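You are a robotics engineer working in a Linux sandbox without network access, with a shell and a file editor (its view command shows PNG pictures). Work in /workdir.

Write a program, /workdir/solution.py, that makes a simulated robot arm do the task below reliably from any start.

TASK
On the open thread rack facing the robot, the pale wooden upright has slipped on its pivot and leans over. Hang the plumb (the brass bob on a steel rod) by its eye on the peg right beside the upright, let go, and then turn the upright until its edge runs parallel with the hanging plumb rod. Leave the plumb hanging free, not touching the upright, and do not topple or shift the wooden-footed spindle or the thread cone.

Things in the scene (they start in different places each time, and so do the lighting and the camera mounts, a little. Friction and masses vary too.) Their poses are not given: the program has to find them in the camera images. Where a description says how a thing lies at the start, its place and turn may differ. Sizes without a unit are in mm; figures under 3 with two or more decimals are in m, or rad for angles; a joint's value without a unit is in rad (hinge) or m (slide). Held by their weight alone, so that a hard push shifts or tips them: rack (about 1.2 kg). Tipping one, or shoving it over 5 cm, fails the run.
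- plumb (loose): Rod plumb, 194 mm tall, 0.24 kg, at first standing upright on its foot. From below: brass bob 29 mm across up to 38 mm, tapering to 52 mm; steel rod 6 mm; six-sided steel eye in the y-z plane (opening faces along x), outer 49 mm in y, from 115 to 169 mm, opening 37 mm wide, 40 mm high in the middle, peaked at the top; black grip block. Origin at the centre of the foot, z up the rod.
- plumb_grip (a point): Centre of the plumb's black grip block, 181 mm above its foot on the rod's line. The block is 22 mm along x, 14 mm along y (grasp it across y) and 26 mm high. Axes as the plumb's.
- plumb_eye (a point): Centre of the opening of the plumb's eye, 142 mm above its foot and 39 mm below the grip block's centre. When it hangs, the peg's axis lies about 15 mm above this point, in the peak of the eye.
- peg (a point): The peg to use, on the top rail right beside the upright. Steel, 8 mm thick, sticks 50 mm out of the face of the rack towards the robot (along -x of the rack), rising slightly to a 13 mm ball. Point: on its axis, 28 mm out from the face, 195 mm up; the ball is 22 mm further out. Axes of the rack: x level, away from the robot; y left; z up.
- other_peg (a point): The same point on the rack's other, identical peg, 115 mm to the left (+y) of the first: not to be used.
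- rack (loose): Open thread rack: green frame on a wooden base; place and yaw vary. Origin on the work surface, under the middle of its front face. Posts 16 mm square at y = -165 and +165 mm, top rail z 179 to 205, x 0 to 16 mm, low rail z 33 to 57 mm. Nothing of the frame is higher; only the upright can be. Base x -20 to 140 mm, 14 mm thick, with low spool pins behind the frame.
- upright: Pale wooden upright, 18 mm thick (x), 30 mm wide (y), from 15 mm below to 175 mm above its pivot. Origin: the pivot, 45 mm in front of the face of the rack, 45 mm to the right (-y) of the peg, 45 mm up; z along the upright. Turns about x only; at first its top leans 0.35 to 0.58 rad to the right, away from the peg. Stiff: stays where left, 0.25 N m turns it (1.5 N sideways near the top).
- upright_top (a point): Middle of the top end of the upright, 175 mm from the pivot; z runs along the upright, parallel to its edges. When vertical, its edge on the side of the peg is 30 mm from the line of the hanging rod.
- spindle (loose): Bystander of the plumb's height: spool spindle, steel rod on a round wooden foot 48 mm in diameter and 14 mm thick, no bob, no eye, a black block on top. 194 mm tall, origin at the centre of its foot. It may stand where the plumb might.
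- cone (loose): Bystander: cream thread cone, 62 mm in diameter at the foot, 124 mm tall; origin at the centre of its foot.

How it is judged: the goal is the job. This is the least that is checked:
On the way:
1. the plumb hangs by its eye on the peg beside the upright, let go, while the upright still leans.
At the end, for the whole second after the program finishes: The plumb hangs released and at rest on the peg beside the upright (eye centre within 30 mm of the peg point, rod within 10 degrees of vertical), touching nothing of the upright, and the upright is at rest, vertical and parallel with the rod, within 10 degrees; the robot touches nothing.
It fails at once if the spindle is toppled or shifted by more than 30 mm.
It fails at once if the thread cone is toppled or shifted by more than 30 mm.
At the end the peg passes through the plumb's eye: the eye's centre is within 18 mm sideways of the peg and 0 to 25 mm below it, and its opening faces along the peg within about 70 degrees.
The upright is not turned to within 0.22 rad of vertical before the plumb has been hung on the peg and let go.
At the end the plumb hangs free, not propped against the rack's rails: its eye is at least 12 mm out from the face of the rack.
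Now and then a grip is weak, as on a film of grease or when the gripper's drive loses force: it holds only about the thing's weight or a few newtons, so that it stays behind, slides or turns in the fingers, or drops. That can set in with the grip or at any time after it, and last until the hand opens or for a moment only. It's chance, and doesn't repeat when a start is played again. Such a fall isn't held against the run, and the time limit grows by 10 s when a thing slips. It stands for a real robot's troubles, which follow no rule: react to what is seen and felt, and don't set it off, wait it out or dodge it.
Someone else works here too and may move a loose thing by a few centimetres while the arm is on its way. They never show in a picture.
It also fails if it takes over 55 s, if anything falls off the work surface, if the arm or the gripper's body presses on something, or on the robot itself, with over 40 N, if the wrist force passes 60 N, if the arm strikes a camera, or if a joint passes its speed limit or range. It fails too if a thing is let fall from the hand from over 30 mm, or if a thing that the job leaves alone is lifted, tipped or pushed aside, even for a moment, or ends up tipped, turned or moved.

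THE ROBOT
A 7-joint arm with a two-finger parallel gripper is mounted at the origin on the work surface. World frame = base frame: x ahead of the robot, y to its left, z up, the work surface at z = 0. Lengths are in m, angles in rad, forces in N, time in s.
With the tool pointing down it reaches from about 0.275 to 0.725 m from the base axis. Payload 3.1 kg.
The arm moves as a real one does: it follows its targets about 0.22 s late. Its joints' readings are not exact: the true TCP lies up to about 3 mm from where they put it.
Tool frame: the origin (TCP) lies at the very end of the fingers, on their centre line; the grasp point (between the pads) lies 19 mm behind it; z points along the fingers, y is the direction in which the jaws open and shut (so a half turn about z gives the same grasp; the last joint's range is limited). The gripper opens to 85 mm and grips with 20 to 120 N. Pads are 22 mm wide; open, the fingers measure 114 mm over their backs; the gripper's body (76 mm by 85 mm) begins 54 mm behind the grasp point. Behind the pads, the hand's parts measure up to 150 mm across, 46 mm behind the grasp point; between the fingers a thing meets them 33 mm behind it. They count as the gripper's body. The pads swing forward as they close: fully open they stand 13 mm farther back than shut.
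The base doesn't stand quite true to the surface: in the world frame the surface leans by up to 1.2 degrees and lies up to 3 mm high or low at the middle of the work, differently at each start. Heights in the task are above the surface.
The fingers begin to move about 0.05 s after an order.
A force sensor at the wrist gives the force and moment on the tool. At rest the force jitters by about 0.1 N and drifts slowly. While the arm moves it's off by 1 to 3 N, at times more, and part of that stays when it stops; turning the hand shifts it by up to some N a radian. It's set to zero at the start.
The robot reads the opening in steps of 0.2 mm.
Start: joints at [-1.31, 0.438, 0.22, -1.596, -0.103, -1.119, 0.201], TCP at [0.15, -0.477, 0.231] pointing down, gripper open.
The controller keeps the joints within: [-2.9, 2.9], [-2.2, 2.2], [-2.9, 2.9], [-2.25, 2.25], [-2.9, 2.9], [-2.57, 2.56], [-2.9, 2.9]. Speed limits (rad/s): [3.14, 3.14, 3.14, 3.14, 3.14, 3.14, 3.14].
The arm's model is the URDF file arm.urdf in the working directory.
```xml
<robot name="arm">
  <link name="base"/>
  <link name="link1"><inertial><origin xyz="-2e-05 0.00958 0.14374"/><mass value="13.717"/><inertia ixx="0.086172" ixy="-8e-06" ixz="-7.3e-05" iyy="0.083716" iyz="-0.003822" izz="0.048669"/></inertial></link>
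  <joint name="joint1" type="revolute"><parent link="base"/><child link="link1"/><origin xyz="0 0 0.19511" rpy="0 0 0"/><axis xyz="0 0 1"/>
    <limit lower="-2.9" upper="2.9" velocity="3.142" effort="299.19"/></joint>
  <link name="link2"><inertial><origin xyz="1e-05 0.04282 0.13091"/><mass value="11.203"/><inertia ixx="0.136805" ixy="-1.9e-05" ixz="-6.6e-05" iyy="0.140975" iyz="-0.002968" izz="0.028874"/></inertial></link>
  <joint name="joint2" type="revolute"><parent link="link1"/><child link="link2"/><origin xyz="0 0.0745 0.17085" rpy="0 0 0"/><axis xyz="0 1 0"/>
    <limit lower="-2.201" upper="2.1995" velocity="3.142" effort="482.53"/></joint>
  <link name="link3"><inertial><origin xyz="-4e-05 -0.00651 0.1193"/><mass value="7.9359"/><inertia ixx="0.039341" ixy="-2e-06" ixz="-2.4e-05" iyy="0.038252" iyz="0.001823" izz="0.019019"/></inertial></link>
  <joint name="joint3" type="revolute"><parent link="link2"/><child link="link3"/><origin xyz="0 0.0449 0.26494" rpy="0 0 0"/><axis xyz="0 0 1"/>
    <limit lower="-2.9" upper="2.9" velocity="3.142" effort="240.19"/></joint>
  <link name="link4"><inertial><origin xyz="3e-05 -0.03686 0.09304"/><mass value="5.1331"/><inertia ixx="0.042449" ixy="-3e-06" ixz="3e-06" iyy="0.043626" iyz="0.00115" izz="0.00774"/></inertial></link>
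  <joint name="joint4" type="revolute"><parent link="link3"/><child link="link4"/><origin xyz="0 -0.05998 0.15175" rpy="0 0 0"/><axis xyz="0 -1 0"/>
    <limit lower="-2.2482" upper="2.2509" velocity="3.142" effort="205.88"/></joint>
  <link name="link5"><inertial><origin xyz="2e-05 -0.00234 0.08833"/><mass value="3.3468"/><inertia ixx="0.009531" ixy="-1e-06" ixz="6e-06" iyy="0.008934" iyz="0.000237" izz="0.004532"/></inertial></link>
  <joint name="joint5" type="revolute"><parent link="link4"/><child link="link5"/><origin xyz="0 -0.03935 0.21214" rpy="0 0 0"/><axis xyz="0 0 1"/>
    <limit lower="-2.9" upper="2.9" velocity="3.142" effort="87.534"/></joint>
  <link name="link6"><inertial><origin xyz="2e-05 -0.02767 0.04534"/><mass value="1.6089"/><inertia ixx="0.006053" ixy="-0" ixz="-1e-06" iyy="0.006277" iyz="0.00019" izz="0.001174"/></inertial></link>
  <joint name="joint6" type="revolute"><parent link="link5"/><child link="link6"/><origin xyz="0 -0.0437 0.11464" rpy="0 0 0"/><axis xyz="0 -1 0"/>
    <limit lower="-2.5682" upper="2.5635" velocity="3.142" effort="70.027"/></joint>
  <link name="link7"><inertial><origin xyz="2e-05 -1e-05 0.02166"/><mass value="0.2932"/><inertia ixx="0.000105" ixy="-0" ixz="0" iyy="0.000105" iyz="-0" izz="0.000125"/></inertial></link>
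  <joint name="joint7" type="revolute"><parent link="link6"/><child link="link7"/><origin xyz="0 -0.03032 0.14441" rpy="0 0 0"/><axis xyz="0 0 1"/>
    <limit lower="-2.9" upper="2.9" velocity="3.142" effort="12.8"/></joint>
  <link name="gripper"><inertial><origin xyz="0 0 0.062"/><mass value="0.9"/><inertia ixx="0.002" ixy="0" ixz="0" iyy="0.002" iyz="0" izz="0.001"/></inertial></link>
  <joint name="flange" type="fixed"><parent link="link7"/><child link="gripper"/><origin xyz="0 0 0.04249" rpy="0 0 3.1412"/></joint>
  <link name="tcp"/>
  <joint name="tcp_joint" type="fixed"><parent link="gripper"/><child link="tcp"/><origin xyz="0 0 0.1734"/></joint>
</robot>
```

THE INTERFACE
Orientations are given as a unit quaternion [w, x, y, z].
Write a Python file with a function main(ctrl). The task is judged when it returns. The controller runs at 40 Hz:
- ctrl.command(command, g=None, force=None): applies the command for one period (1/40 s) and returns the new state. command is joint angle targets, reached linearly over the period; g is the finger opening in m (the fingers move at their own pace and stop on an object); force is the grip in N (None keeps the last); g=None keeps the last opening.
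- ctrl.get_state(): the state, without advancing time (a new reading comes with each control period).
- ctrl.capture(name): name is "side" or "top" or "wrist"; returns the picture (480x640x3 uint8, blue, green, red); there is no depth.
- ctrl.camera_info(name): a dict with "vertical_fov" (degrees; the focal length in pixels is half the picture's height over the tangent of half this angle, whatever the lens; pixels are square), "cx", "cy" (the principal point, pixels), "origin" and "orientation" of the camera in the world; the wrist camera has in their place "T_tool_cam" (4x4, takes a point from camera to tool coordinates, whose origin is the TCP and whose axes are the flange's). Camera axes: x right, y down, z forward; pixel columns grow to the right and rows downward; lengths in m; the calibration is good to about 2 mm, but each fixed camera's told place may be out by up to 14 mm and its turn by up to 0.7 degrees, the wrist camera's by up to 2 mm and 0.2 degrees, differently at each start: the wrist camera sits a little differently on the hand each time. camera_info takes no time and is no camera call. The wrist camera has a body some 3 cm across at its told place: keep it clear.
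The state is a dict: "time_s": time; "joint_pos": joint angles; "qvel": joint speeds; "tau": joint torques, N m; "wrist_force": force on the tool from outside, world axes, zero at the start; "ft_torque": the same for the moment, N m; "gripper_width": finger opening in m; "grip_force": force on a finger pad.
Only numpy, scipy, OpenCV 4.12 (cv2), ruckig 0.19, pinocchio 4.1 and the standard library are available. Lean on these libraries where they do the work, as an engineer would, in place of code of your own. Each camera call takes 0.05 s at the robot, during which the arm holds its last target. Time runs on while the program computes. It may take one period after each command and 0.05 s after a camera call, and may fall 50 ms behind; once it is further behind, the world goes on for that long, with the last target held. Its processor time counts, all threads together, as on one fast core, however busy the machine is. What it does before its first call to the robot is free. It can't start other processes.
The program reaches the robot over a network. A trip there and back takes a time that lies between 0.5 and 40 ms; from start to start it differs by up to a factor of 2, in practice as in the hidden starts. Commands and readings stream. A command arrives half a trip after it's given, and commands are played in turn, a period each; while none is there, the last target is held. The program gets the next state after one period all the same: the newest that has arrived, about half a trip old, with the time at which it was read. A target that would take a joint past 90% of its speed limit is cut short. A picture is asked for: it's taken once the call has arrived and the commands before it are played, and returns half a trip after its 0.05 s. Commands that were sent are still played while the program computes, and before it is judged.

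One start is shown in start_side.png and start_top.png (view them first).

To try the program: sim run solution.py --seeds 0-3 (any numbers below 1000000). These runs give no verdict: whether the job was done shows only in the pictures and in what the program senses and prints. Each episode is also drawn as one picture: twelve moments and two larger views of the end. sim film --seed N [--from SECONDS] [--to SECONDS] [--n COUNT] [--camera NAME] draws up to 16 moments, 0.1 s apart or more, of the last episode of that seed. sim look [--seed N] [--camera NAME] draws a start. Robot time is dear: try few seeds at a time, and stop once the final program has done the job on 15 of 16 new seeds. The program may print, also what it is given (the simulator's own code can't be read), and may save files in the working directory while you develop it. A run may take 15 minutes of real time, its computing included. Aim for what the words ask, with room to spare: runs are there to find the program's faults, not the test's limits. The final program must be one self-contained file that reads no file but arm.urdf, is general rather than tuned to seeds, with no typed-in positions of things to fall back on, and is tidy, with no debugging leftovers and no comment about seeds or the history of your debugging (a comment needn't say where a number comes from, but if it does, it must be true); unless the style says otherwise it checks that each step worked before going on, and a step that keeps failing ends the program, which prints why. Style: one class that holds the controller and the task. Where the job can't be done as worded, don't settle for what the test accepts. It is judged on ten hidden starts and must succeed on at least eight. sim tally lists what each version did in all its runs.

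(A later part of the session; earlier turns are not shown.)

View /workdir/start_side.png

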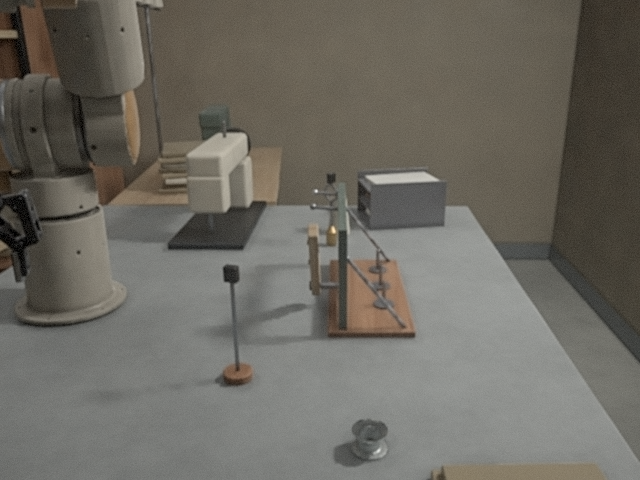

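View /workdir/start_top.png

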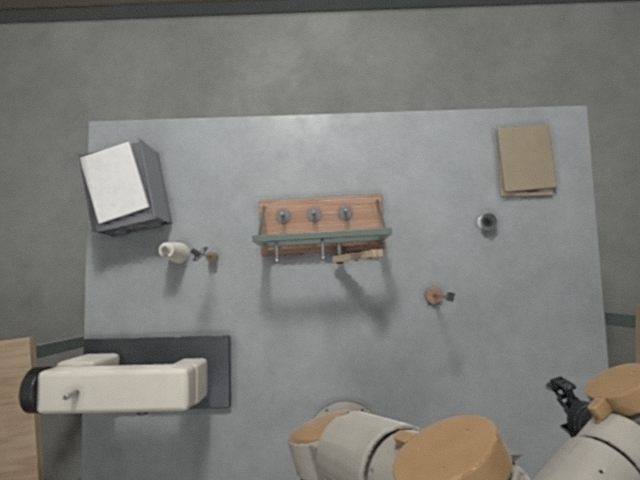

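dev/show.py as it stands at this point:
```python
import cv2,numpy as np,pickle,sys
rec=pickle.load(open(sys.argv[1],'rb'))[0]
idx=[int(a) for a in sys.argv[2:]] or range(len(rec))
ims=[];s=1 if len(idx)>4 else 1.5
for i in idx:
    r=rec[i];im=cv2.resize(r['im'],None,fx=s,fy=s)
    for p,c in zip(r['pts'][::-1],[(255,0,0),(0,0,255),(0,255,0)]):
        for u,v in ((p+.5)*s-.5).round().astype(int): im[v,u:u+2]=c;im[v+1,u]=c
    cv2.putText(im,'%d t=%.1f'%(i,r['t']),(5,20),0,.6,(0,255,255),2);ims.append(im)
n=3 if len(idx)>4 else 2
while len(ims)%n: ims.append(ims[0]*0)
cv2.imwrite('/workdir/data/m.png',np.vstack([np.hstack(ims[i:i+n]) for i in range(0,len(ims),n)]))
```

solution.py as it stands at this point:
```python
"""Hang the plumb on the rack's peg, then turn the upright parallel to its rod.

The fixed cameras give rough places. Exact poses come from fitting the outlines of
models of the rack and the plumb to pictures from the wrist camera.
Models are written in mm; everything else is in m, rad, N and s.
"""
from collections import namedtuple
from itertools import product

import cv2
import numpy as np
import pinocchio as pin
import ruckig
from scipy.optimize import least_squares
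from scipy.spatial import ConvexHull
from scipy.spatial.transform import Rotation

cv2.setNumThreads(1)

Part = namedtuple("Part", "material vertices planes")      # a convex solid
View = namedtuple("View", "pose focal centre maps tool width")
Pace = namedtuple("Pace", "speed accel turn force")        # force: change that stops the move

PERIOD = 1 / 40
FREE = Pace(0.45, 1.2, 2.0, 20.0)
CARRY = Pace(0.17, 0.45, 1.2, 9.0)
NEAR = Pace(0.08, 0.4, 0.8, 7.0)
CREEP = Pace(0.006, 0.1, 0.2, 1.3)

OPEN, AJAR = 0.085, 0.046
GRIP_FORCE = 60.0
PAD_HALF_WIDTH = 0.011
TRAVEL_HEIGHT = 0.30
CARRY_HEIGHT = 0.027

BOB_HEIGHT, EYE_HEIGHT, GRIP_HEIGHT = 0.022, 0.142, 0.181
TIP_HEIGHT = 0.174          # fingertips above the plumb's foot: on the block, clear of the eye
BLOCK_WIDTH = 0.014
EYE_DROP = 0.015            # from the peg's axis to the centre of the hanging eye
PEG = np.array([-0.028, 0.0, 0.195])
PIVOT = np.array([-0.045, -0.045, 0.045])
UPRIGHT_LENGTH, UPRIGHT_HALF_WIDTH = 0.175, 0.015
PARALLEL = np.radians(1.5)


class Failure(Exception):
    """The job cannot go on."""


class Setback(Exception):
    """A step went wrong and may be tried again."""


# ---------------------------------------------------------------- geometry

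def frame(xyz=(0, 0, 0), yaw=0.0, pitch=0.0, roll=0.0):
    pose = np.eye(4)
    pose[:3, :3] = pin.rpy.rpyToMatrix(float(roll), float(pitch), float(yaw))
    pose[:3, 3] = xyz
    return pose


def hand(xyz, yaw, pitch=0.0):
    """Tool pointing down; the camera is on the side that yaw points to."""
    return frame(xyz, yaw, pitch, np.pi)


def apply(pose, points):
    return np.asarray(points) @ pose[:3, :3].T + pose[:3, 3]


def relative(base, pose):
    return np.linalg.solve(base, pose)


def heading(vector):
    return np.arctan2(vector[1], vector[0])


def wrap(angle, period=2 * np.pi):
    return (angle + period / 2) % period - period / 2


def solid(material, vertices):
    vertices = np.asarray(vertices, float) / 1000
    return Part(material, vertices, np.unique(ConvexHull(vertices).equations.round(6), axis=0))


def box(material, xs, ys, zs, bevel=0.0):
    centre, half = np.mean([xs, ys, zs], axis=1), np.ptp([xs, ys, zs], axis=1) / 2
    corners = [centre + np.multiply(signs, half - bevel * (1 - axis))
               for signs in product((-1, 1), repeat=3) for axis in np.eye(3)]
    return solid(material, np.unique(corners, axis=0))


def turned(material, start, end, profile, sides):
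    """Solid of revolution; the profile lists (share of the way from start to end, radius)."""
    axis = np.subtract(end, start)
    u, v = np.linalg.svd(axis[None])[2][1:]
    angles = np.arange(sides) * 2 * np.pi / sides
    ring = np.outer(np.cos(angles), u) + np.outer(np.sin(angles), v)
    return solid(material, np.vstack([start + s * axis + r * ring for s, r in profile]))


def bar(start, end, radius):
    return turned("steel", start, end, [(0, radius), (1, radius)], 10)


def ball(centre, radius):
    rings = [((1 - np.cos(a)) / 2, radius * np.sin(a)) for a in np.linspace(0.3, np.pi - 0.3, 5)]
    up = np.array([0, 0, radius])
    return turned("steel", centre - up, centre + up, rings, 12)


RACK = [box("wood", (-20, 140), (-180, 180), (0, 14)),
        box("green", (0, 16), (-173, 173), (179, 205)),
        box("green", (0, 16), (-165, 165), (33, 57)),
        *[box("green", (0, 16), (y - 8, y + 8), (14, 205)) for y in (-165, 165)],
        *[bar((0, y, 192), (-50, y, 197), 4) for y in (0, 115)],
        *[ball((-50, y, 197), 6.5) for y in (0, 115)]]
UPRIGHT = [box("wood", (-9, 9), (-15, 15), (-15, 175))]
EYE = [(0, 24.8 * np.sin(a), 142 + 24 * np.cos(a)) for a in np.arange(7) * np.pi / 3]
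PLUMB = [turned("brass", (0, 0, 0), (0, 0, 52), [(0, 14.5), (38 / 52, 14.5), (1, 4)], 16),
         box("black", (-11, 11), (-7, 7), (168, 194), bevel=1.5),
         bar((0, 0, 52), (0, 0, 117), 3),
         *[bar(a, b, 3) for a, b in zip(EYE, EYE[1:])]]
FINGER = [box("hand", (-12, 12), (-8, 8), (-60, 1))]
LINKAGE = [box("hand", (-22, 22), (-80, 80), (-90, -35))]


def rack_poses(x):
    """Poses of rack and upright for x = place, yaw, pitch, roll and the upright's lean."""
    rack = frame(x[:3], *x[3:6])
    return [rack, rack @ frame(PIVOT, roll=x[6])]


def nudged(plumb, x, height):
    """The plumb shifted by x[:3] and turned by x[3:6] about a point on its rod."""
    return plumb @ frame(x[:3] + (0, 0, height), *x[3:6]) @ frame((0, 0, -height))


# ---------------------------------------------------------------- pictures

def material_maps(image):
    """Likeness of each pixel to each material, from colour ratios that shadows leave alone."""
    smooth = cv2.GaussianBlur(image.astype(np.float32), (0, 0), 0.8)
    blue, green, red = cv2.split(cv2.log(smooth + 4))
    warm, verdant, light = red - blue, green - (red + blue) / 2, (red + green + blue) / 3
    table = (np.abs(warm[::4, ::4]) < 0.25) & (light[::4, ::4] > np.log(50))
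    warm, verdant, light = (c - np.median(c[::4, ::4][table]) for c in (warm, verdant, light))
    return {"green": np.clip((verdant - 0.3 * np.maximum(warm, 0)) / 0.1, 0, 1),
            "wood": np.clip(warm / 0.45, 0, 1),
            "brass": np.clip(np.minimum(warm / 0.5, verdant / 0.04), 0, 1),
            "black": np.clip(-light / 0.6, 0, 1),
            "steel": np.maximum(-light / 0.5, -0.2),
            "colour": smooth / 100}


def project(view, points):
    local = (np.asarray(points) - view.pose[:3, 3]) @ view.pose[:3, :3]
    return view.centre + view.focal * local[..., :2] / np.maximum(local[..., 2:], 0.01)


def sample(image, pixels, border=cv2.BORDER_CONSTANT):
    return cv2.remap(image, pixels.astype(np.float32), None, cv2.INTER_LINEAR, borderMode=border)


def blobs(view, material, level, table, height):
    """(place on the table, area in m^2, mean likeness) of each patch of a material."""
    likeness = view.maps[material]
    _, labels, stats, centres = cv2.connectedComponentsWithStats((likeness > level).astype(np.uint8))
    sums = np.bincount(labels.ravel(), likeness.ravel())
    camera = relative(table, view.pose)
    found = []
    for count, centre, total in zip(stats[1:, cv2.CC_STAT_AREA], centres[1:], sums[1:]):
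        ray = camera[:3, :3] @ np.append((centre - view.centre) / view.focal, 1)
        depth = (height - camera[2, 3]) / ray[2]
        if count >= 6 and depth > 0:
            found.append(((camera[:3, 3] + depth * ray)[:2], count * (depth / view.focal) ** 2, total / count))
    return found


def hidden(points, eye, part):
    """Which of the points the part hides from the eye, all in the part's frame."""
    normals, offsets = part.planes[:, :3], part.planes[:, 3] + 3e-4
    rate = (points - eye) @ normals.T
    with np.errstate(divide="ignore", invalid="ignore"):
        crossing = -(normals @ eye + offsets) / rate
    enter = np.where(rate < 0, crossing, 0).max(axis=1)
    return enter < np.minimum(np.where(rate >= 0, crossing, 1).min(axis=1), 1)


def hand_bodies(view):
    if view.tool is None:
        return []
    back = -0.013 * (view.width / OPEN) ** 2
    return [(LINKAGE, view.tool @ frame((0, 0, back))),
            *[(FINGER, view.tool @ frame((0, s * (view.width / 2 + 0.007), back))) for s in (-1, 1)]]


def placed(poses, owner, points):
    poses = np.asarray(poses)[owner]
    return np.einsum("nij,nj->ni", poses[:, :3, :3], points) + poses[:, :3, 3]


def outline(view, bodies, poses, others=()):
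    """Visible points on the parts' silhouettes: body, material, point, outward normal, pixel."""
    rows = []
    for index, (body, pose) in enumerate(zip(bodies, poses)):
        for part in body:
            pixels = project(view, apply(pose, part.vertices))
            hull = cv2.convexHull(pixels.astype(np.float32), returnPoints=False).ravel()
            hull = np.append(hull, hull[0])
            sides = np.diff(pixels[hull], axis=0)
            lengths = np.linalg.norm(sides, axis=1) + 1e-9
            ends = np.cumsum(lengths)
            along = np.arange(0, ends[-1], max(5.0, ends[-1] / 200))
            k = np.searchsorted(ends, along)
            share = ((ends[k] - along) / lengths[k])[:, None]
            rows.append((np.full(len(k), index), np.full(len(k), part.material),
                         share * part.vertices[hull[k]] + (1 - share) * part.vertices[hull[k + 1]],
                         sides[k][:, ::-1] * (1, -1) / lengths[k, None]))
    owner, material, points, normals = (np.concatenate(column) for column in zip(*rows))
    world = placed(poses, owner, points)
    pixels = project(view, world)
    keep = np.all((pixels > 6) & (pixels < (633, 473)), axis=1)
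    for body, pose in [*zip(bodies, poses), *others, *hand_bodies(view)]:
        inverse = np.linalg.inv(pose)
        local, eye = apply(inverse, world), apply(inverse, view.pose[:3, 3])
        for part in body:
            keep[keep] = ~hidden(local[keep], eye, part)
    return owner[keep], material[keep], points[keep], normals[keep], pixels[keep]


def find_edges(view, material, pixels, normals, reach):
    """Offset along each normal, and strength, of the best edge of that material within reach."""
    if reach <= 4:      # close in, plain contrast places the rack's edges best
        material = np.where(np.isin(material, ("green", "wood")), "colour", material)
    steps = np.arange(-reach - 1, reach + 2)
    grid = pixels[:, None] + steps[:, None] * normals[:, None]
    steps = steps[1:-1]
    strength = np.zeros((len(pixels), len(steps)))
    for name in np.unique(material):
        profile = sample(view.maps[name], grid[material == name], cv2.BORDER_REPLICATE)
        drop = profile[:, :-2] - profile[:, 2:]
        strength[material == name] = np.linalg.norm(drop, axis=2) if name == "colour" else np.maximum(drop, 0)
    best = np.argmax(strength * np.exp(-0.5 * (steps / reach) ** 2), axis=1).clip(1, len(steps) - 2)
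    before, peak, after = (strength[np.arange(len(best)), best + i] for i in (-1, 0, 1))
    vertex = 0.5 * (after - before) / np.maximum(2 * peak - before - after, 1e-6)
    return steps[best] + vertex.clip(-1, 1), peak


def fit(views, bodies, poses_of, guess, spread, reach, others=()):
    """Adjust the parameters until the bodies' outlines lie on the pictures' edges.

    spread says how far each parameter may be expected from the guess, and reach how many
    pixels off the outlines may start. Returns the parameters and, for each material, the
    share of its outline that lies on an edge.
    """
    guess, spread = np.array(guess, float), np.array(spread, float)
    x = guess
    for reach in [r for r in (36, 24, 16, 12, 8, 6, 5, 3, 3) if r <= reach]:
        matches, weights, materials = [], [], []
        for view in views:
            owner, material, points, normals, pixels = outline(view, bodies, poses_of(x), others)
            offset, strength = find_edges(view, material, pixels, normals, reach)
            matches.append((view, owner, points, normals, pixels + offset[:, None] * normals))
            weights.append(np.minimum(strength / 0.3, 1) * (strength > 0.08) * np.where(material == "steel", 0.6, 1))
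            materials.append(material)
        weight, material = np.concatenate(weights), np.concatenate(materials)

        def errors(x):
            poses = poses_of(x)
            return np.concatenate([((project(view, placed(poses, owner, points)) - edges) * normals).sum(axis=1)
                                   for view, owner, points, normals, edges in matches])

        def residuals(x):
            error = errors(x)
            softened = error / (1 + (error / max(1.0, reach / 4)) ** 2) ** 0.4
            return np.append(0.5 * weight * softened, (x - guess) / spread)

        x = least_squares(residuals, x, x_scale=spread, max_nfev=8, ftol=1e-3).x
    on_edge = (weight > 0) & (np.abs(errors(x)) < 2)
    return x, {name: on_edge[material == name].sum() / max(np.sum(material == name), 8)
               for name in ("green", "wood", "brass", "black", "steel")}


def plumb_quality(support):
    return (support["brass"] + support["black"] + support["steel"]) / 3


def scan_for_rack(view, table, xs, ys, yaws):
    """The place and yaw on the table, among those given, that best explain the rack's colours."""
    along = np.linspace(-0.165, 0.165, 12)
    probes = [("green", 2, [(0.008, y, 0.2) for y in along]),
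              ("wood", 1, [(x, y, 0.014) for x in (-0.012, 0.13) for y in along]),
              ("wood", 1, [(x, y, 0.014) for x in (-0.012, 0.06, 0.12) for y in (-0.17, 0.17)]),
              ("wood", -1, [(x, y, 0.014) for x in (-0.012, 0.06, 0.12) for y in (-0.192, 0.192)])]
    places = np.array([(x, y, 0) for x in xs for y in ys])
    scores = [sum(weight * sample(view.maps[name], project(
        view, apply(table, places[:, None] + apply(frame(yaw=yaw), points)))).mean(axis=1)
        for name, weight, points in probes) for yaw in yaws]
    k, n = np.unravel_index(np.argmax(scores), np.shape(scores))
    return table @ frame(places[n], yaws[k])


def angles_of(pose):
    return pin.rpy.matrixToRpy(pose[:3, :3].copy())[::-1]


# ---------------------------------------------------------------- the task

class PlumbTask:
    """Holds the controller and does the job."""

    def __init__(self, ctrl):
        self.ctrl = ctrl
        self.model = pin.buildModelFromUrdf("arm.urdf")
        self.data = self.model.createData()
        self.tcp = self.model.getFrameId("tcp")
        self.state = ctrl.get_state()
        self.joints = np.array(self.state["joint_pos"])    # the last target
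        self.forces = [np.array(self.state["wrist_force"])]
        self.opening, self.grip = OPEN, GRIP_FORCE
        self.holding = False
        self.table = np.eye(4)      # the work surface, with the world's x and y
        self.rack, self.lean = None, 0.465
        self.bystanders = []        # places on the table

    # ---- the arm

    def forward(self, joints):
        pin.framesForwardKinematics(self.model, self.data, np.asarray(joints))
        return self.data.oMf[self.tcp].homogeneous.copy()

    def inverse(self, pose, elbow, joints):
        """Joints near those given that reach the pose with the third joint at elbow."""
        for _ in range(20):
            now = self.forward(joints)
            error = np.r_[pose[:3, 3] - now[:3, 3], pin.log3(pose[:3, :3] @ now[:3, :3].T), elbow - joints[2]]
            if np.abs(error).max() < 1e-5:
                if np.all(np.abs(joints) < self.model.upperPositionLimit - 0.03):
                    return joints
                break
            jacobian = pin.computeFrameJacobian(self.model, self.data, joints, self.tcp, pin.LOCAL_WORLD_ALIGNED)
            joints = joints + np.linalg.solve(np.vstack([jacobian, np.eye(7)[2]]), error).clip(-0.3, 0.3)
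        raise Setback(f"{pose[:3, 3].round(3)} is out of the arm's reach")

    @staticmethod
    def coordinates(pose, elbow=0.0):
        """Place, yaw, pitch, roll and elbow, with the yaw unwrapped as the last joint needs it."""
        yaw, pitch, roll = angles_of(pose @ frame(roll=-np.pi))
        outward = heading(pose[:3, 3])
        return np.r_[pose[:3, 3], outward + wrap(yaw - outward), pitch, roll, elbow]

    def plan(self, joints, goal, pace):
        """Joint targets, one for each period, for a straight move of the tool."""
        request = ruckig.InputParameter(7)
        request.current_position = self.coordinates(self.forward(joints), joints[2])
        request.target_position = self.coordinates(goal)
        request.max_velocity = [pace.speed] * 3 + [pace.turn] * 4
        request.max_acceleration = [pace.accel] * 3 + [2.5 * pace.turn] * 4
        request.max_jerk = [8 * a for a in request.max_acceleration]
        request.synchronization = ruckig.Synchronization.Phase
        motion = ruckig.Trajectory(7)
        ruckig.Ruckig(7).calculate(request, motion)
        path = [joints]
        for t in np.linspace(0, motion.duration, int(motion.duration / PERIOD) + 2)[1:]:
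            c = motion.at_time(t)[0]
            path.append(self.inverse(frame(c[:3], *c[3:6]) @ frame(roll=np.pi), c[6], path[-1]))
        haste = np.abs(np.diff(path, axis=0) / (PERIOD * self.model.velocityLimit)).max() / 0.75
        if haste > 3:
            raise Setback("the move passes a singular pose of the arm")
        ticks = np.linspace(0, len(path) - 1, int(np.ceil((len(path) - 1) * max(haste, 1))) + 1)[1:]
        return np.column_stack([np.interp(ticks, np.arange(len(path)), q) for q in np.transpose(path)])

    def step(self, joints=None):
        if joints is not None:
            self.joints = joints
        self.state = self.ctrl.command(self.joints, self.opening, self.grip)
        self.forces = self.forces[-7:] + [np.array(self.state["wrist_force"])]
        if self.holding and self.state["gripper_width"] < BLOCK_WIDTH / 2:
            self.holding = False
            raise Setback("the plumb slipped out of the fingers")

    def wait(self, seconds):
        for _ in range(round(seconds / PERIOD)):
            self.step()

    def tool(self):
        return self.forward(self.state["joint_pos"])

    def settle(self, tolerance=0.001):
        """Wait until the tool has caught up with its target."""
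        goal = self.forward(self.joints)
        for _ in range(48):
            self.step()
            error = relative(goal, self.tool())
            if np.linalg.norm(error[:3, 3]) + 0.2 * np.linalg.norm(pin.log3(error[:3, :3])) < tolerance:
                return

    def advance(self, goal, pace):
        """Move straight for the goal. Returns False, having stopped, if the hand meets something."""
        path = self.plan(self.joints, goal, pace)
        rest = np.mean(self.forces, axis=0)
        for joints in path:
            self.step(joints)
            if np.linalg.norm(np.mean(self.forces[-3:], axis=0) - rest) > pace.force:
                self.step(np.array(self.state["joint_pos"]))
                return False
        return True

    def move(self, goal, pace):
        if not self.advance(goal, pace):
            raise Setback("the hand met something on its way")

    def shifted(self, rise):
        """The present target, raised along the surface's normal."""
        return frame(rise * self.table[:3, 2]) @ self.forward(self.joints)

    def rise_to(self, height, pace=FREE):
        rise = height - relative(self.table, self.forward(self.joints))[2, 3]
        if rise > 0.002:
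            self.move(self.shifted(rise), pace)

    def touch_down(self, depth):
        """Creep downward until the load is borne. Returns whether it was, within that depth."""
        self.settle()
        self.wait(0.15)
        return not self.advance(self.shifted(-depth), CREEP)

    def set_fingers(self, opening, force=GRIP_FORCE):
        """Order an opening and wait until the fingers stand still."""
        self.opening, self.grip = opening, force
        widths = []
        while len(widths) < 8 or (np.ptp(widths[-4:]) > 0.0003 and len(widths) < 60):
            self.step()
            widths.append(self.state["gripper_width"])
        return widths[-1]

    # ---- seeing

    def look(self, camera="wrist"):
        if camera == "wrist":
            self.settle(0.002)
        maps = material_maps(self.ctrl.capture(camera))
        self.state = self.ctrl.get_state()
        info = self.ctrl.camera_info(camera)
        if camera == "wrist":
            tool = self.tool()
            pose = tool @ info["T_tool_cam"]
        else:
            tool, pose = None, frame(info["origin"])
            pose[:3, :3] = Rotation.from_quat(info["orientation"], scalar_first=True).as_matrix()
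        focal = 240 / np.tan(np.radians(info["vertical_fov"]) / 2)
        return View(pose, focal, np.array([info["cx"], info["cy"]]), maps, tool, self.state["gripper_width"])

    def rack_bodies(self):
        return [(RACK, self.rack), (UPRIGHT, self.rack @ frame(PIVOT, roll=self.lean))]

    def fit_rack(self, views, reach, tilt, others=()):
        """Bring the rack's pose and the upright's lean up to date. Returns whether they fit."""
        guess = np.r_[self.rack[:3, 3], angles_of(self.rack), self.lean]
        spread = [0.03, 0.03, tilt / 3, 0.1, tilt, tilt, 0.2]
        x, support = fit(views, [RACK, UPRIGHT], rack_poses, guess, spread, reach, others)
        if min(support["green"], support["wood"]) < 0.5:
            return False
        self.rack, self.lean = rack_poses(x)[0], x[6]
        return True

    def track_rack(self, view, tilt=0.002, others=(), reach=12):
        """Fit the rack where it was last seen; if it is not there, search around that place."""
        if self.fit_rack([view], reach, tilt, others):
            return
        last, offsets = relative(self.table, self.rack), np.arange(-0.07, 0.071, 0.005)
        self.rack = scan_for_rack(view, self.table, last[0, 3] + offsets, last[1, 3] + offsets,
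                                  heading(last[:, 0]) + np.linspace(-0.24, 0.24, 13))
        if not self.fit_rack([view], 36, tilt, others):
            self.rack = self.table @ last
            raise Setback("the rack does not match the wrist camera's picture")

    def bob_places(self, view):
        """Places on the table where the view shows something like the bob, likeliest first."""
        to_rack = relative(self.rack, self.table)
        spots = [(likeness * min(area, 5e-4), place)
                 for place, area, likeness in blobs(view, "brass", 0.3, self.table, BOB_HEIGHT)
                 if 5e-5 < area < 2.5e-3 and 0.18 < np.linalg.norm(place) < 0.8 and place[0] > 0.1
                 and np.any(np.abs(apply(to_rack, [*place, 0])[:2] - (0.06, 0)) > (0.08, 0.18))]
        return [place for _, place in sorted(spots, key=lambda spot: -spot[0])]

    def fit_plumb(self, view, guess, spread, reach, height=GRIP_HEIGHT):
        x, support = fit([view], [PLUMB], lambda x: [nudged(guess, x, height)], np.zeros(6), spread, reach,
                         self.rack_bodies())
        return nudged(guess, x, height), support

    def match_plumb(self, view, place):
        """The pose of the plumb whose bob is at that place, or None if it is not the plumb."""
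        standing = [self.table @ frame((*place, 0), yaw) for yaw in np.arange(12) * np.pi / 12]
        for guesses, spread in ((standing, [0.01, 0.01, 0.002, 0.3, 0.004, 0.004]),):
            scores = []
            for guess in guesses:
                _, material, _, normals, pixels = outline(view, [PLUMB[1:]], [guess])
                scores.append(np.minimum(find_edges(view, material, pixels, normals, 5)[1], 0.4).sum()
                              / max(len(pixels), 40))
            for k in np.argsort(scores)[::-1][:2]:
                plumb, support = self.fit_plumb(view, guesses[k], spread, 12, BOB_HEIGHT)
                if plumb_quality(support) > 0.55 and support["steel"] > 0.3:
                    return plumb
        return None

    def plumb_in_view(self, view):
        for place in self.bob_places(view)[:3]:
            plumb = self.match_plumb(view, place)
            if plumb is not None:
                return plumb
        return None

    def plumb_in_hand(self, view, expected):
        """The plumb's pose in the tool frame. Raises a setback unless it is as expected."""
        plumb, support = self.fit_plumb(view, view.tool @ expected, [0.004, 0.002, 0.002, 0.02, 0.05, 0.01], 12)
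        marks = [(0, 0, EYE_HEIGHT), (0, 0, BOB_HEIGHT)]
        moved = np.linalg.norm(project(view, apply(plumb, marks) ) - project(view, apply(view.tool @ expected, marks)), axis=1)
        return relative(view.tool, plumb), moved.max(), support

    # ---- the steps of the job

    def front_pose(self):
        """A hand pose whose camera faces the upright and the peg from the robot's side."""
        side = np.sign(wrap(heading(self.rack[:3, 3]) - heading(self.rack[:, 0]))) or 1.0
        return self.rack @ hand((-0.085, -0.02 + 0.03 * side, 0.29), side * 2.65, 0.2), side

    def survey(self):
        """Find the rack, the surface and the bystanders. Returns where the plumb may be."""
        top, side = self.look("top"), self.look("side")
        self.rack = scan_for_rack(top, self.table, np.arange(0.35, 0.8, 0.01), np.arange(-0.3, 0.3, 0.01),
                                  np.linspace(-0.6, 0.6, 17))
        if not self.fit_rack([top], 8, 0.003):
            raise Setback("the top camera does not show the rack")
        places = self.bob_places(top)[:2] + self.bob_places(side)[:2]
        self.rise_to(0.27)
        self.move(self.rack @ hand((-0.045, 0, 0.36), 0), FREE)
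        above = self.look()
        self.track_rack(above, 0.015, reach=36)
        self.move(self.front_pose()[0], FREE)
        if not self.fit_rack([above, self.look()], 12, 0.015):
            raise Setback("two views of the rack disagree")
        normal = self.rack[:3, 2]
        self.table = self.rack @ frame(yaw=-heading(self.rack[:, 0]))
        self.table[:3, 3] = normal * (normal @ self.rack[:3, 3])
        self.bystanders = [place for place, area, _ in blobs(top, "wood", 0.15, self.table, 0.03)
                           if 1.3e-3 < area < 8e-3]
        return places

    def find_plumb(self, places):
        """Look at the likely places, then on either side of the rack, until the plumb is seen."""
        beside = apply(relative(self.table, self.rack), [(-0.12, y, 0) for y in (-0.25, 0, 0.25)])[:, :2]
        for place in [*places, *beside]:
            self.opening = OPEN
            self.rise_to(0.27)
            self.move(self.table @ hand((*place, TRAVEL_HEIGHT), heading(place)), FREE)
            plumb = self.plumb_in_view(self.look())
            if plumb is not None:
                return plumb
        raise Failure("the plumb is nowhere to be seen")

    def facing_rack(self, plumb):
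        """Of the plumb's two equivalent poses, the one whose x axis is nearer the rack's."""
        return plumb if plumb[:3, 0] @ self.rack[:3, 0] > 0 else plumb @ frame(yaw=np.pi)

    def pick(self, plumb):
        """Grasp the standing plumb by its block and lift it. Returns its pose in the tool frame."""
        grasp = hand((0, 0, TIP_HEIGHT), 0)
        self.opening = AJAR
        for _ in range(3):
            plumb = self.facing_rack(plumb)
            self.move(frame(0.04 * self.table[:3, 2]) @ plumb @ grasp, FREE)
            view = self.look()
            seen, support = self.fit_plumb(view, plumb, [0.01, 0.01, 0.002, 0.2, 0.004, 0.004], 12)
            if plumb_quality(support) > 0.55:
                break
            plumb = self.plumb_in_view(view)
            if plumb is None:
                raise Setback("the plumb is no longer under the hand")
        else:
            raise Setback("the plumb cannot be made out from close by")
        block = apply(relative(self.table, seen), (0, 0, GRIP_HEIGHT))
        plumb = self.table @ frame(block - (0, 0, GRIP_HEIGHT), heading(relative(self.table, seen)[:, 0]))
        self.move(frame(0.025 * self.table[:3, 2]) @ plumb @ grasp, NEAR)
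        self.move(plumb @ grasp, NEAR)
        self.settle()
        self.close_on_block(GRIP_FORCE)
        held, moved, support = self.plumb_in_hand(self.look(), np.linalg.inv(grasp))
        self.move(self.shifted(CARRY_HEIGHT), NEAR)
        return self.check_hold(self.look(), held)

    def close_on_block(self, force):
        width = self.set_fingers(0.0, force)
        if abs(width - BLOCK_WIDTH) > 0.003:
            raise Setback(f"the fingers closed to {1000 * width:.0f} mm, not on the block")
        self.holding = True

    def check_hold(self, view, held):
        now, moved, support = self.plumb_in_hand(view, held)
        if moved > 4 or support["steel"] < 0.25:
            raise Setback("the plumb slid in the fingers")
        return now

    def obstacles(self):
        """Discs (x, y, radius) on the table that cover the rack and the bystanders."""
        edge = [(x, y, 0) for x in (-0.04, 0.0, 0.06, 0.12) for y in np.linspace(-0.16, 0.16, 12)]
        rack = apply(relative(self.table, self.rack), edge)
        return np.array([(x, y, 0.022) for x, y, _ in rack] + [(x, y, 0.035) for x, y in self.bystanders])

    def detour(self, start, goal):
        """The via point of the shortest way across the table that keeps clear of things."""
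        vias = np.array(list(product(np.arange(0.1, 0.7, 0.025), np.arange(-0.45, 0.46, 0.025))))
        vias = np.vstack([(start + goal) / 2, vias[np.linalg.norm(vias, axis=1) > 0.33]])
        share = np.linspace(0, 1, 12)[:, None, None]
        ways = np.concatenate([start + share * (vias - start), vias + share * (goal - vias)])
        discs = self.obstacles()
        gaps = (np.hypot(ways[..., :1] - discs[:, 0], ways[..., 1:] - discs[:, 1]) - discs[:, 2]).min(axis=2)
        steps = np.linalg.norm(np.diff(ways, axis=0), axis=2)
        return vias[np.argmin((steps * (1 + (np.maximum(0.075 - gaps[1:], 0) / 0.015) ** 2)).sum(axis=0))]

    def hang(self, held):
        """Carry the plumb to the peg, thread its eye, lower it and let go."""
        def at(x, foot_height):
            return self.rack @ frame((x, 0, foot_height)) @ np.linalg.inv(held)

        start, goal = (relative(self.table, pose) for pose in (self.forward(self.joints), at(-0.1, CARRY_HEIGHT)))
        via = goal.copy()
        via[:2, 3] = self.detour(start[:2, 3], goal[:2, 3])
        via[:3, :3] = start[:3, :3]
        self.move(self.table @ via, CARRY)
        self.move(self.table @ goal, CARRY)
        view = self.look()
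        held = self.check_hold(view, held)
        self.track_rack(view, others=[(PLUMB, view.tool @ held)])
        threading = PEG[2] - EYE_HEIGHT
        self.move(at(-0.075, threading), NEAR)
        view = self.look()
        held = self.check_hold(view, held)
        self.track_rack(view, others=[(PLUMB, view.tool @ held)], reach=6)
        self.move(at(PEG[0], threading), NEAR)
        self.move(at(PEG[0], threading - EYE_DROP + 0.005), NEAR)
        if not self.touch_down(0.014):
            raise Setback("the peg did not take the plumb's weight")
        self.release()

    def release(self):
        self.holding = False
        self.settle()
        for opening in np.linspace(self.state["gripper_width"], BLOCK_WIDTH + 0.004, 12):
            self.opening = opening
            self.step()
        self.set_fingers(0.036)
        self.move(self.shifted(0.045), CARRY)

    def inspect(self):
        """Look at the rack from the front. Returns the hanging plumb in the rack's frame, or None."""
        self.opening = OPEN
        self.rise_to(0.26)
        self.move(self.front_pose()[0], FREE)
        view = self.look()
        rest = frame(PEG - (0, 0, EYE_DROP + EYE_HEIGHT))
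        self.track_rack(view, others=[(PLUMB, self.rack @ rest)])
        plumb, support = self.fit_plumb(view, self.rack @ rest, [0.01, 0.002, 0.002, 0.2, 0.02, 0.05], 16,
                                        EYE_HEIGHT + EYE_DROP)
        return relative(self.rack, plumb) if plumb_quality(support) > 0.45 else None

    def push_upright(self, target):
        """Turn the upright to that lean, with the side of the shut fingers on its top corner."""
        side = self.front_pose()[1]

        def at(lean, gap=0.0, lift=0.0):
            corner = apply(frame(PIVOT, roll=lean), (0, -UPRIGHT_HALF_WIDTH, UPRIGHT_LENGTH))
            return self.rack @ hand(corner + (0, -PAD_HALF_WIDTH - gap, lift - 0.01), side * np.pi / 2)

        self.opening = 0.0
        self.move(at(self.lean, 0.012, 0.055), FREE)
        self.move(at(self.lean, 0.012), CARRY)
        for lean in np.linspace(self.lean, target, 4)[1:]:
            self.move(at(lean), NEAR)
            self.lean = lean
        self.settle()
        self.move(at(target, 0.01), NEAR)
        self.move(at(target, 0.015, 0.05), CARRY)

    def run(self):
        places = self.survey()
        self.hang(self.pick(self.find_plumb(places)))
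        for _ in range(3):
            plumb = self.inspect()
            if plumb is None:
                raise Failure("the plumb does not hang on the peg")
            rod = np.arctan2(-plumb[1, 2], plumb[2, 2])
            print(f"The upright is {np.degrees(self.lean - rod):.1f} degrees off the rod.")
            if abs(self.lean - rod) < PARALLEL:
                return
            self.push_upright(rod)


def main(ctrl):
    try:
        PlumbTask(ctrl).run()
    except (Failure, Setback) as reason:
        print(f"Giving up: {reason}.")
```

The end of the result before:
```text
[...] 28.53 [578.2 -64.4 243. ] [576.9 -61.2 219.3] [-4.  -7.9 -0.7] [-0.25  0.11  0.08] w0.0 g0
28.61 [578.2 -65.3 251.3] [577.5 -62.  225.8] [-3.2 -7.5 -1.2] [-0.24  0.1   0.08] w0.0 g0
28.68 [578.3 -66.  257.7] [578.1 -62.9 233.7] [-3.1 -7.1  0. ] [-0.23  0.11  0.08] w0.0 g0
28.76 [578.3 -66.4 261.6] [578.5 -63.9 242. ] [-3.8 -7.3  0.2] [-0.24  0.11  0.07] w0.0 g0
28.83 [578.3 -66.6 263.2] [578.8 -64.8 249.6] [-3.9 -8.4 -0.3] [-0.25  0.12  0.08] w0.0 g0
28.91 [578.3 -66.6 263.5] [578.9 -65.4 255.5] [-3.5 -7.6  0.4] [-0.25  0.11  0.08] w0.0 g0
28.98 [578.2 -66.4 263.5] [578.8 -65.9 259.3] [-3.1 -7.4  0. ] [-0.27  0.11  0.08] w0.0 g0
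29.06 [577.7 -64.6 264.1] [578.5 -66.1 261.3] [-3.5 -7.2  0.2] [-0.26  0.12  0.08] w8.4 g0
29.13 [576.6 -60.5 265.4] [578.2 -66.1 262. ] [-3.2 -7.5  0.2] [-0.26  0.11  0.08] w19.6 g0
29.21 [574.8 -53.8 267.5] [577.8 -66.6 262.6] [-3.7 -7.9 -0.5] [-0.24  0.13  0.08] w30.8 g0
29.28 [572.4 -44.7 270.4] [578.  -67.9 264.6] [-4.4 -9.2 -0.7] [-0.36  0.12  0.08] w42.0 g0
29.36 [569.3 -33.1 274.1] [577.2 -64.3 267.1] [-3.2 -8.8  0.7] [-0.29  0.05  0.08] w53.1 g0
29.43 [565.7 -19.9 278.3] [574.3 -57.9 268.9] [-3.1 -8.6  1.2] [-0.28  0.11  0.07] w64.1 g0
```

```bash
cd /workdir; python3 - <<'E'
s=open('solution.py').read()
s=s.replace("outline(view, bodies, poses_of(x), others)","outline(view, bodies, poses_of(x, view), others)")
s=s.replace('''            poses = poses_of(x)
            return np.concatenate([((project(view, placed(poses, owner, points)) - edges) * normals).sum(axis=1)
                                   for view, owner, points, normals, edges in matches])''','''            return np.concatenate([
                ((project(view, placed(poses_of(x, view), owner, points)) - edges) * normals).sum(axis=1)
                for view, owner, points, normals, edges in matches])''')
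s=s.replace("np.append(0.5 * weight * softened,","np.append(1.5 / reach * weight * softened,")
s=s.replace("lambda x: [nudged(guess, x, height)]","lambda x, _: [nudged(guess, x, height)]")
s=s.replace('''def rack_poses(x):
    """Poses of rack and upright for x = place, yaw, pitch, roll and the upright's lean."""
    rack = frame(x[:3], *x[3:6])
''','''def rack_poses(x, view=None):
    """Poses of rack and upright for x = place, yaw, pitch, roll and the upright's lean.

    Two further parameters, if given, are the error in the wrist camera's place on the hand.
    """
    rack = frame(x[:3], *x[3:6])
    if len(x) > 7:
        rack[:3, 3] -= view.tool[:3, :2] @ x[7:]
''')
open('solution.py','w').write(s)
s=open('dev/wrap.py').read()
s=s.replace("poses_of(x),","poses_of(x,views[-1]),")
open('dev/wrap.py','w').write(s)
E
cat > dev/off.py <<'E'
import sys,pickle,os;os.chdir('/workdir');sys.path.insert(0,'/workdir')
import solution as S
from solution import *
np.set_printoptions(suppress=True,precision=4,linewidth=200)
class Fake:
    def __init__(s,r): s.r=r
    def get_state(s): return dict(joint_pos=s.r['q'],wrist_force=np.zeros(3),gripper_width=s.r['w'])
    def command(s,*a): return s.get_state()
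    def capture(s,n): return s.r['im']
    def camera_info(s,n): return s.r['info']
def view(r): return PlumbTask(Fake(r)).look(r['name'])
def fmt(s): return ' '.join('%s%.2f'%(k[:2],v) for k,v in s.items() if v)
def load(f):
    rec,log,fits=pickle.load(open(f,'rb'))
    F={}
    for l in fits:
        w=l.split();i=int(w[1][1:])
        if w[2]=='rack': F[i]=np.array([float(a) for a in w[3:10]])
    return rec,F
E
cat > dev/f.py <<'E'
from off import *
for f in ['data/run_18186392.pkl','data/run_18170202.pkl']:
    rec,F=load(f);V=[view(r) for r in rec]
    sp=[.03,.03,.005,.1,.015,.015,.2]
    for i in [2,3]+([10,11] if len(V)>10 else []):
        x,s=fit([V[i]],[RACK,UPRIGHT],rack_poses,F[i],sp,12);print(i,x,fmt(s))
    x,s=fit(V[2:4],[RACK,UPRIGHT],rack_poses,np.r_[F[2],0,0],sp+[.002,.002],12);print('both',x,fmt(s))
    im=rec[5]['im'];L=np.log(cv2.GaussianBlur(im.astype(np.float32),(0,0),.8)+4);w=L[...,2]-L[...,0];g=L[...,1]-(L[...,2]+L[...,0])/2
    w-=np.median(w);g-=np.median(g)
    for a in (w,g):print(a[200,276:330:2].round(2))
E
cd dev; python3 f.py
```

```text
2 [ 0.6279  0.0167  0.0035 -0.1369  0.0229  0.0157  0.4384] gr0.92 wo0.70 st0.93
3 [ 0.6325  0.0122  0.0024 -0.1401  0.0065  0.0064  0.4628] gr0.84 wo0.84 st0.62
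10 [ 0.6322  0.0121  0.0023 -0.1415  0.0068  0.0063  0.4619] gr0.87 wo0.82 st0.64
11 [ 0.6331  0.0147  0.0015 -0.1505  0.0069  0.0072  0.0047] gr0.86 wo0.83 st0.63
both [ 0.6309  0.0147  0.0032 -0.1361  0.0008  0.012   0.447   0.0027  0.0011] gr0.74 wo0.67 st0.53
[0.02 0.03 0.09 0.22 0.38 0.47 0.5  0.5  0.52 0.54 0.53 0.54 0.56 0.56 0.57 0.59 0.57 0.56 0.56 0.53 0.48 0.34 0.18 0.08 0.03 0.02 0.02]
[0.   0.   0.01 0.02 0.06 0.08 0.09 0.09 0.09 0.09 0.08 0.08 0.08 0.08 0.08 0.09 0.1  0.1  0.1  0.09 0.08 0.04 0.02 0.01 0.   0.   0.  ]
2 [ 0.646   0.0767 -0.0021  0.1425  0.0288  0.0092  0.4006] gr0.66 wo0.68 st0.94
3 [ 0.6523  0.0722 -0.0052  0.1455  0.0328  0.0122  0.4047] gr0.86 wo0.74 st0.42
both [ 0.6474  0.0743 -0.0023  0.1422  0.0299  0.009   0.4146  0.0012  0.0026] gr0.69 wo0.68 st0.87
[0.01 0.02 0.04 0.12 0.26 0.39 0.45 0.45 0.46 0.47 0.47 0.47 0.47 0.46 0.45 0.45 0.44 0.44 0.44 0.42 0.38 0.26 0.13 0.05 0.03 0.02 0.02]
[-0.   -0.   -0.    0.    0.02  0.03  0.04  0.04  0.04  0.04  0.03  0.03  0.03  0.03  0.04  0.04  0.04  0.04  0.04  0.03  0.03  0.01  0.   -0.    0.   -0.   -0.  ]
```

```bash
cd /workdir; python3 - <<'E'
s=open('solution.py').read()
s=s.replace('''    if reach <= 4:      # close in, plain contrast places the rack's edges best
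        material = np.where(np.isin(material, ("green", "wood")), "colour", material)''','''    if reach <= 4:      # close in, plain contrast places the green frame's edges best
        material = np.where(material == "green", "colour", material)''')
s=s.replace('"wood": np.clip(warm / 0.45, 0, 1)','"wood": np.clip(warm / 0.45, 0, 1.5)')
s=s.replace('"brass": np.clip(np.minimum(warm / 0.5, verdant / 0.04), 0, 1)','"brass": np.clip(warm / 0.3, 0, 1) * np.clip((verdant + 0.02) / 0.03, 0, 1)')
open('solution.py','w').write(s)
E
cat > dev/f.py <<'E'
from off import *
ims=[]
for f in ['data/run_18186392.pkl','data/run_18170202.pkl']:
    rec,F=load(f);V=[view(r) for r in rec]
    sp=[.03,.03,.005,.1,.015,.015,.2]
    for i in [2,3]+([8,9,10,11] if len(V)>10 else []):
        x,s=fit([V[i]],[RACK,UPRIGHT],rack_poses,F[i],sp,12);print(i,x,fmt(s))
        if i<4:
            k=3;im=cv2.resize(rec[i]['im'],None,fx=k,fy=k,interpolation=cv2.INTER_CUBIC)
            for u,v in ((outline(V[i],[RACK,UPRIGHT],rack_poses(x))[4]+.5)*k-.5).round().astype(int): im[v:v+2,u:u+2]=(255,0,0)
            ims.append(im[:750] if i==2 else im[250:1200])
    x,s=fit(V[2:4],[RACK,UPRIGHT],rack_poses,np.r_[F[2],0,0],sp+[.002,.002],12);print('both',x,fmt(s))
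cv2.imwrite('data/m.png',np.vstack(ims[:2]))
E
cd dev; python3 f.py
```

View /workdir/data/m.png

```text
2 [ 0.6278  0.0164  0.0035 -0.1369  0.0233  0.0139  0.4304] gr0.93 wo0.75 st0.93
3 [ 0.6343  0.0128  0.0008 -0.1383  0.0048  0.0083  0.4531] gr0.75 wo0.84 st0.58
8 [ 0.6314  0.0148  0.0049 -0.1392  0.0169  0.0126  0.4259] gr0.91 wo0.60 st0.79
9 [ 0.6312  0.0157  0.0003 -0.139   0.006   0.0149  0.4571] gr0.98 wo0.72 st0.55
10 [ 0.634   0.0127  0.0005 -0.14    0.0056  0.0081  0.4532] gr0.75 wo0.83 st0.56
11 [ 0.6338  0.0146  0.0019 -0.1507  0.0016  0.0071  0.0101] gr0.78 wo0.74 st0.64
both [ 0.6317  0.0153  0.0012 -0.1357  0.0005  0.0123  0.4449  0.0035  0.0005] gr0.69 wo0.78 st0.63
2 [ 0.6462  0.0758 -0.0016  0.1426  0.0286  0.0044  0.4013] gr0.68 wo0.95 st0.93
3 [ 0.6533  0.0725 -0.0026  0.1399  0.0132  0.0033  0.4145] gr0.78 wo0.64 st0.73
both [ 0.6476  0.0738 -0.002   0.1411  0.0285  0.0053  0.4124  0.0011  0.0024] gr0.70 wo0.58 st0.88
```

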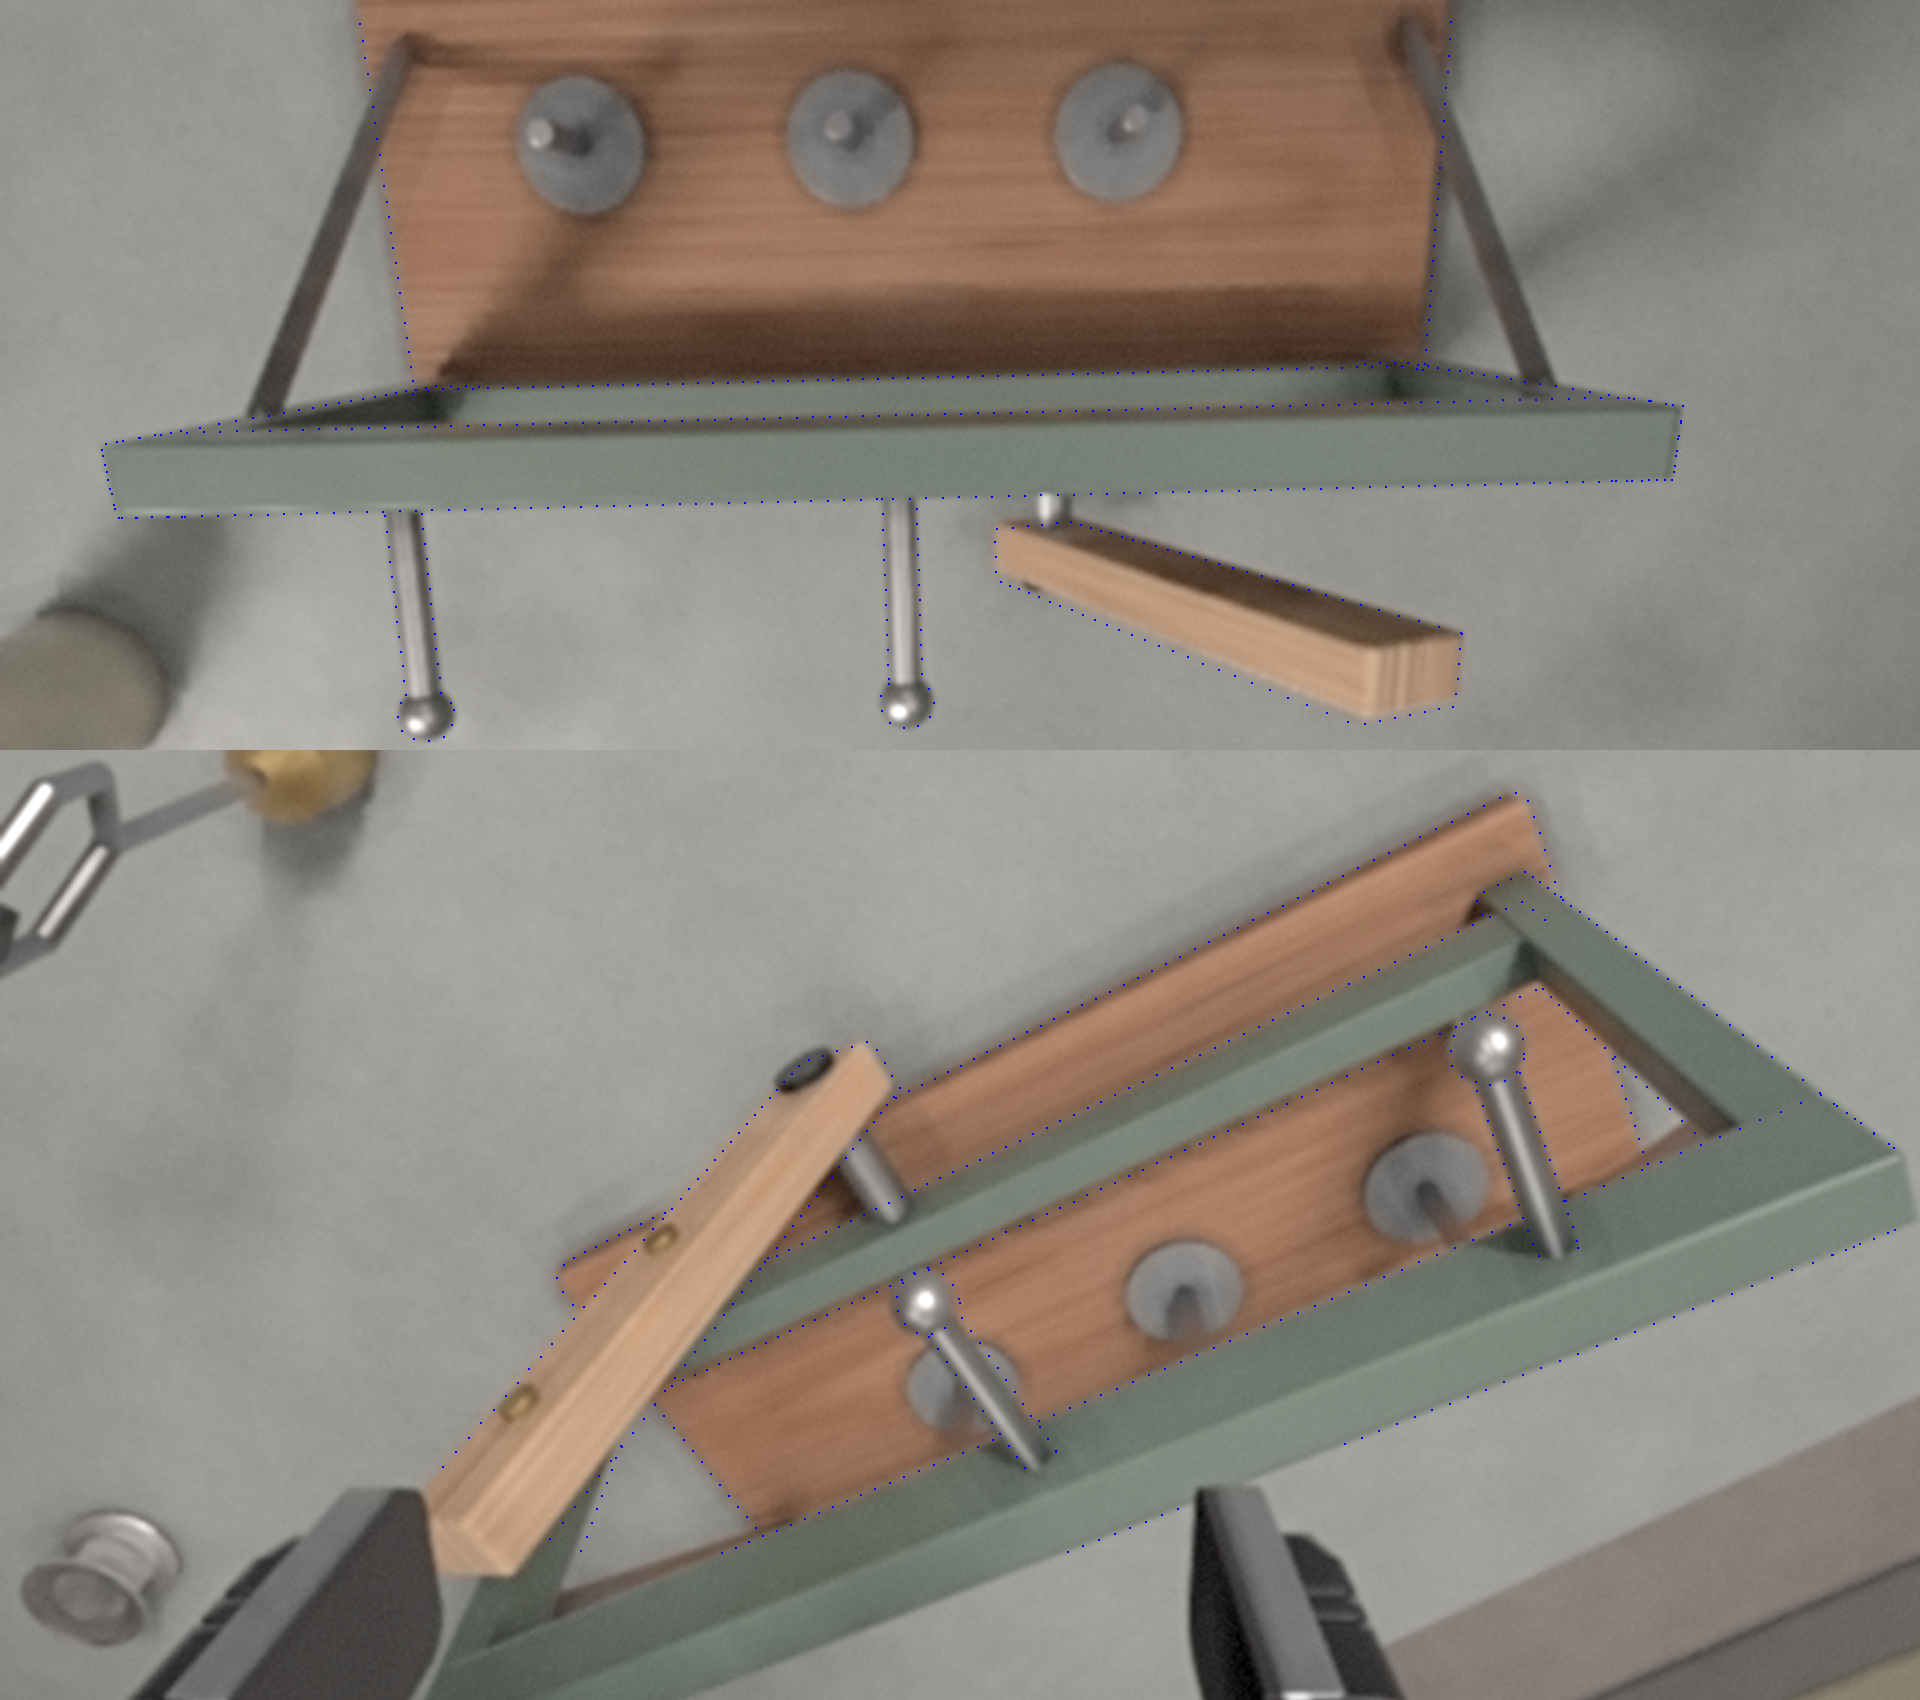

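```bash
cd /workdir; python3 - <<'E'
s=open('solution.py').read()
s=s.replace('''        *[box("green", (0, 16), (y - 8, y + 8), (14, 205)) for y in (-165, 165)],
''','''        *[box("green", (0, 16), (y - 8, y + 8), (14, 179)) for y in (-165, 165)],
        box("colour", (0, 16), (-173, 173), (204.9, 205)),      # the rails' top faces
        box("colour", (0, 16), (-157, 157), (56.9, 57)),
''')
s=s.replace('''    best = np.argmax(strength * np.exp''','''    if reach > 6:
        strength[material == "colour"] = 0
    best = np.argmax(strength * np.exp''')
s=s.replace('''    if reach <= 4:      # close in, plain contrast places the green frame's edges best
        material = np.where(material == "green", "colour", material)
''','''    if reach <= 4:      # close in, plain contrast places the green frame's edges best
        material = np.where(material == "green", "colour", material)
''')
open('solution.py','w').write(s)
E
cd dev; python3 f.py
```

```text
2 [ 0.6285  0.0164  0.0033 -0.1372  0.0186  0.0138  0.4309] gr0.92 wo0.78 st0.93
3 [ 0.6341  0.0128  0.0009 -0.1385  0.0042  0.009   0.4463] gr0.74 wo0.81 st0.63
8 [ 0.6312  0.0143  0.0047 -0.1393  0.0174  0.0098  0.4256] gr0.91 wo0.62 st0.79
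9 [ 0.6312  0.0157  0.0003 -0.1392  0.006   0.0149  0.4567] gr0.98 wo0.73 st0.56
10 [ 0.6337  0.0127  0.0007 -0.1398  0.0058  0.0083  0.4487] gr0.76 wo0.83 st0.62
11 [ 0.6336  0.0146  0.0019 -0.1501  0.0015  0.0073  0.0091] gr0.77 wo0.73 st0.61
both [ 0.6306  0.0151  0.0016 -0.137   0.0148  0.0113  0.4294  0.0017  0.0012] gr0.84 wo0.59 st0.76
2 [ 0.6457  0.0758 -0.0011  0.1414  0.0404  0.005   0.3991] gr0.69 wo0.89 st0.90
3 [ 0.6529  0.072  -0.0031  0.1429  0.013   0.0013  0.4122] gr0.86 wo0.61 st0.66
both [ 0.6477  0.0736 -0.0031  0.1371  0.0332  0.005   0.4115  0.0013  0.0026] gr0.79 wo0.63 st0.86
```

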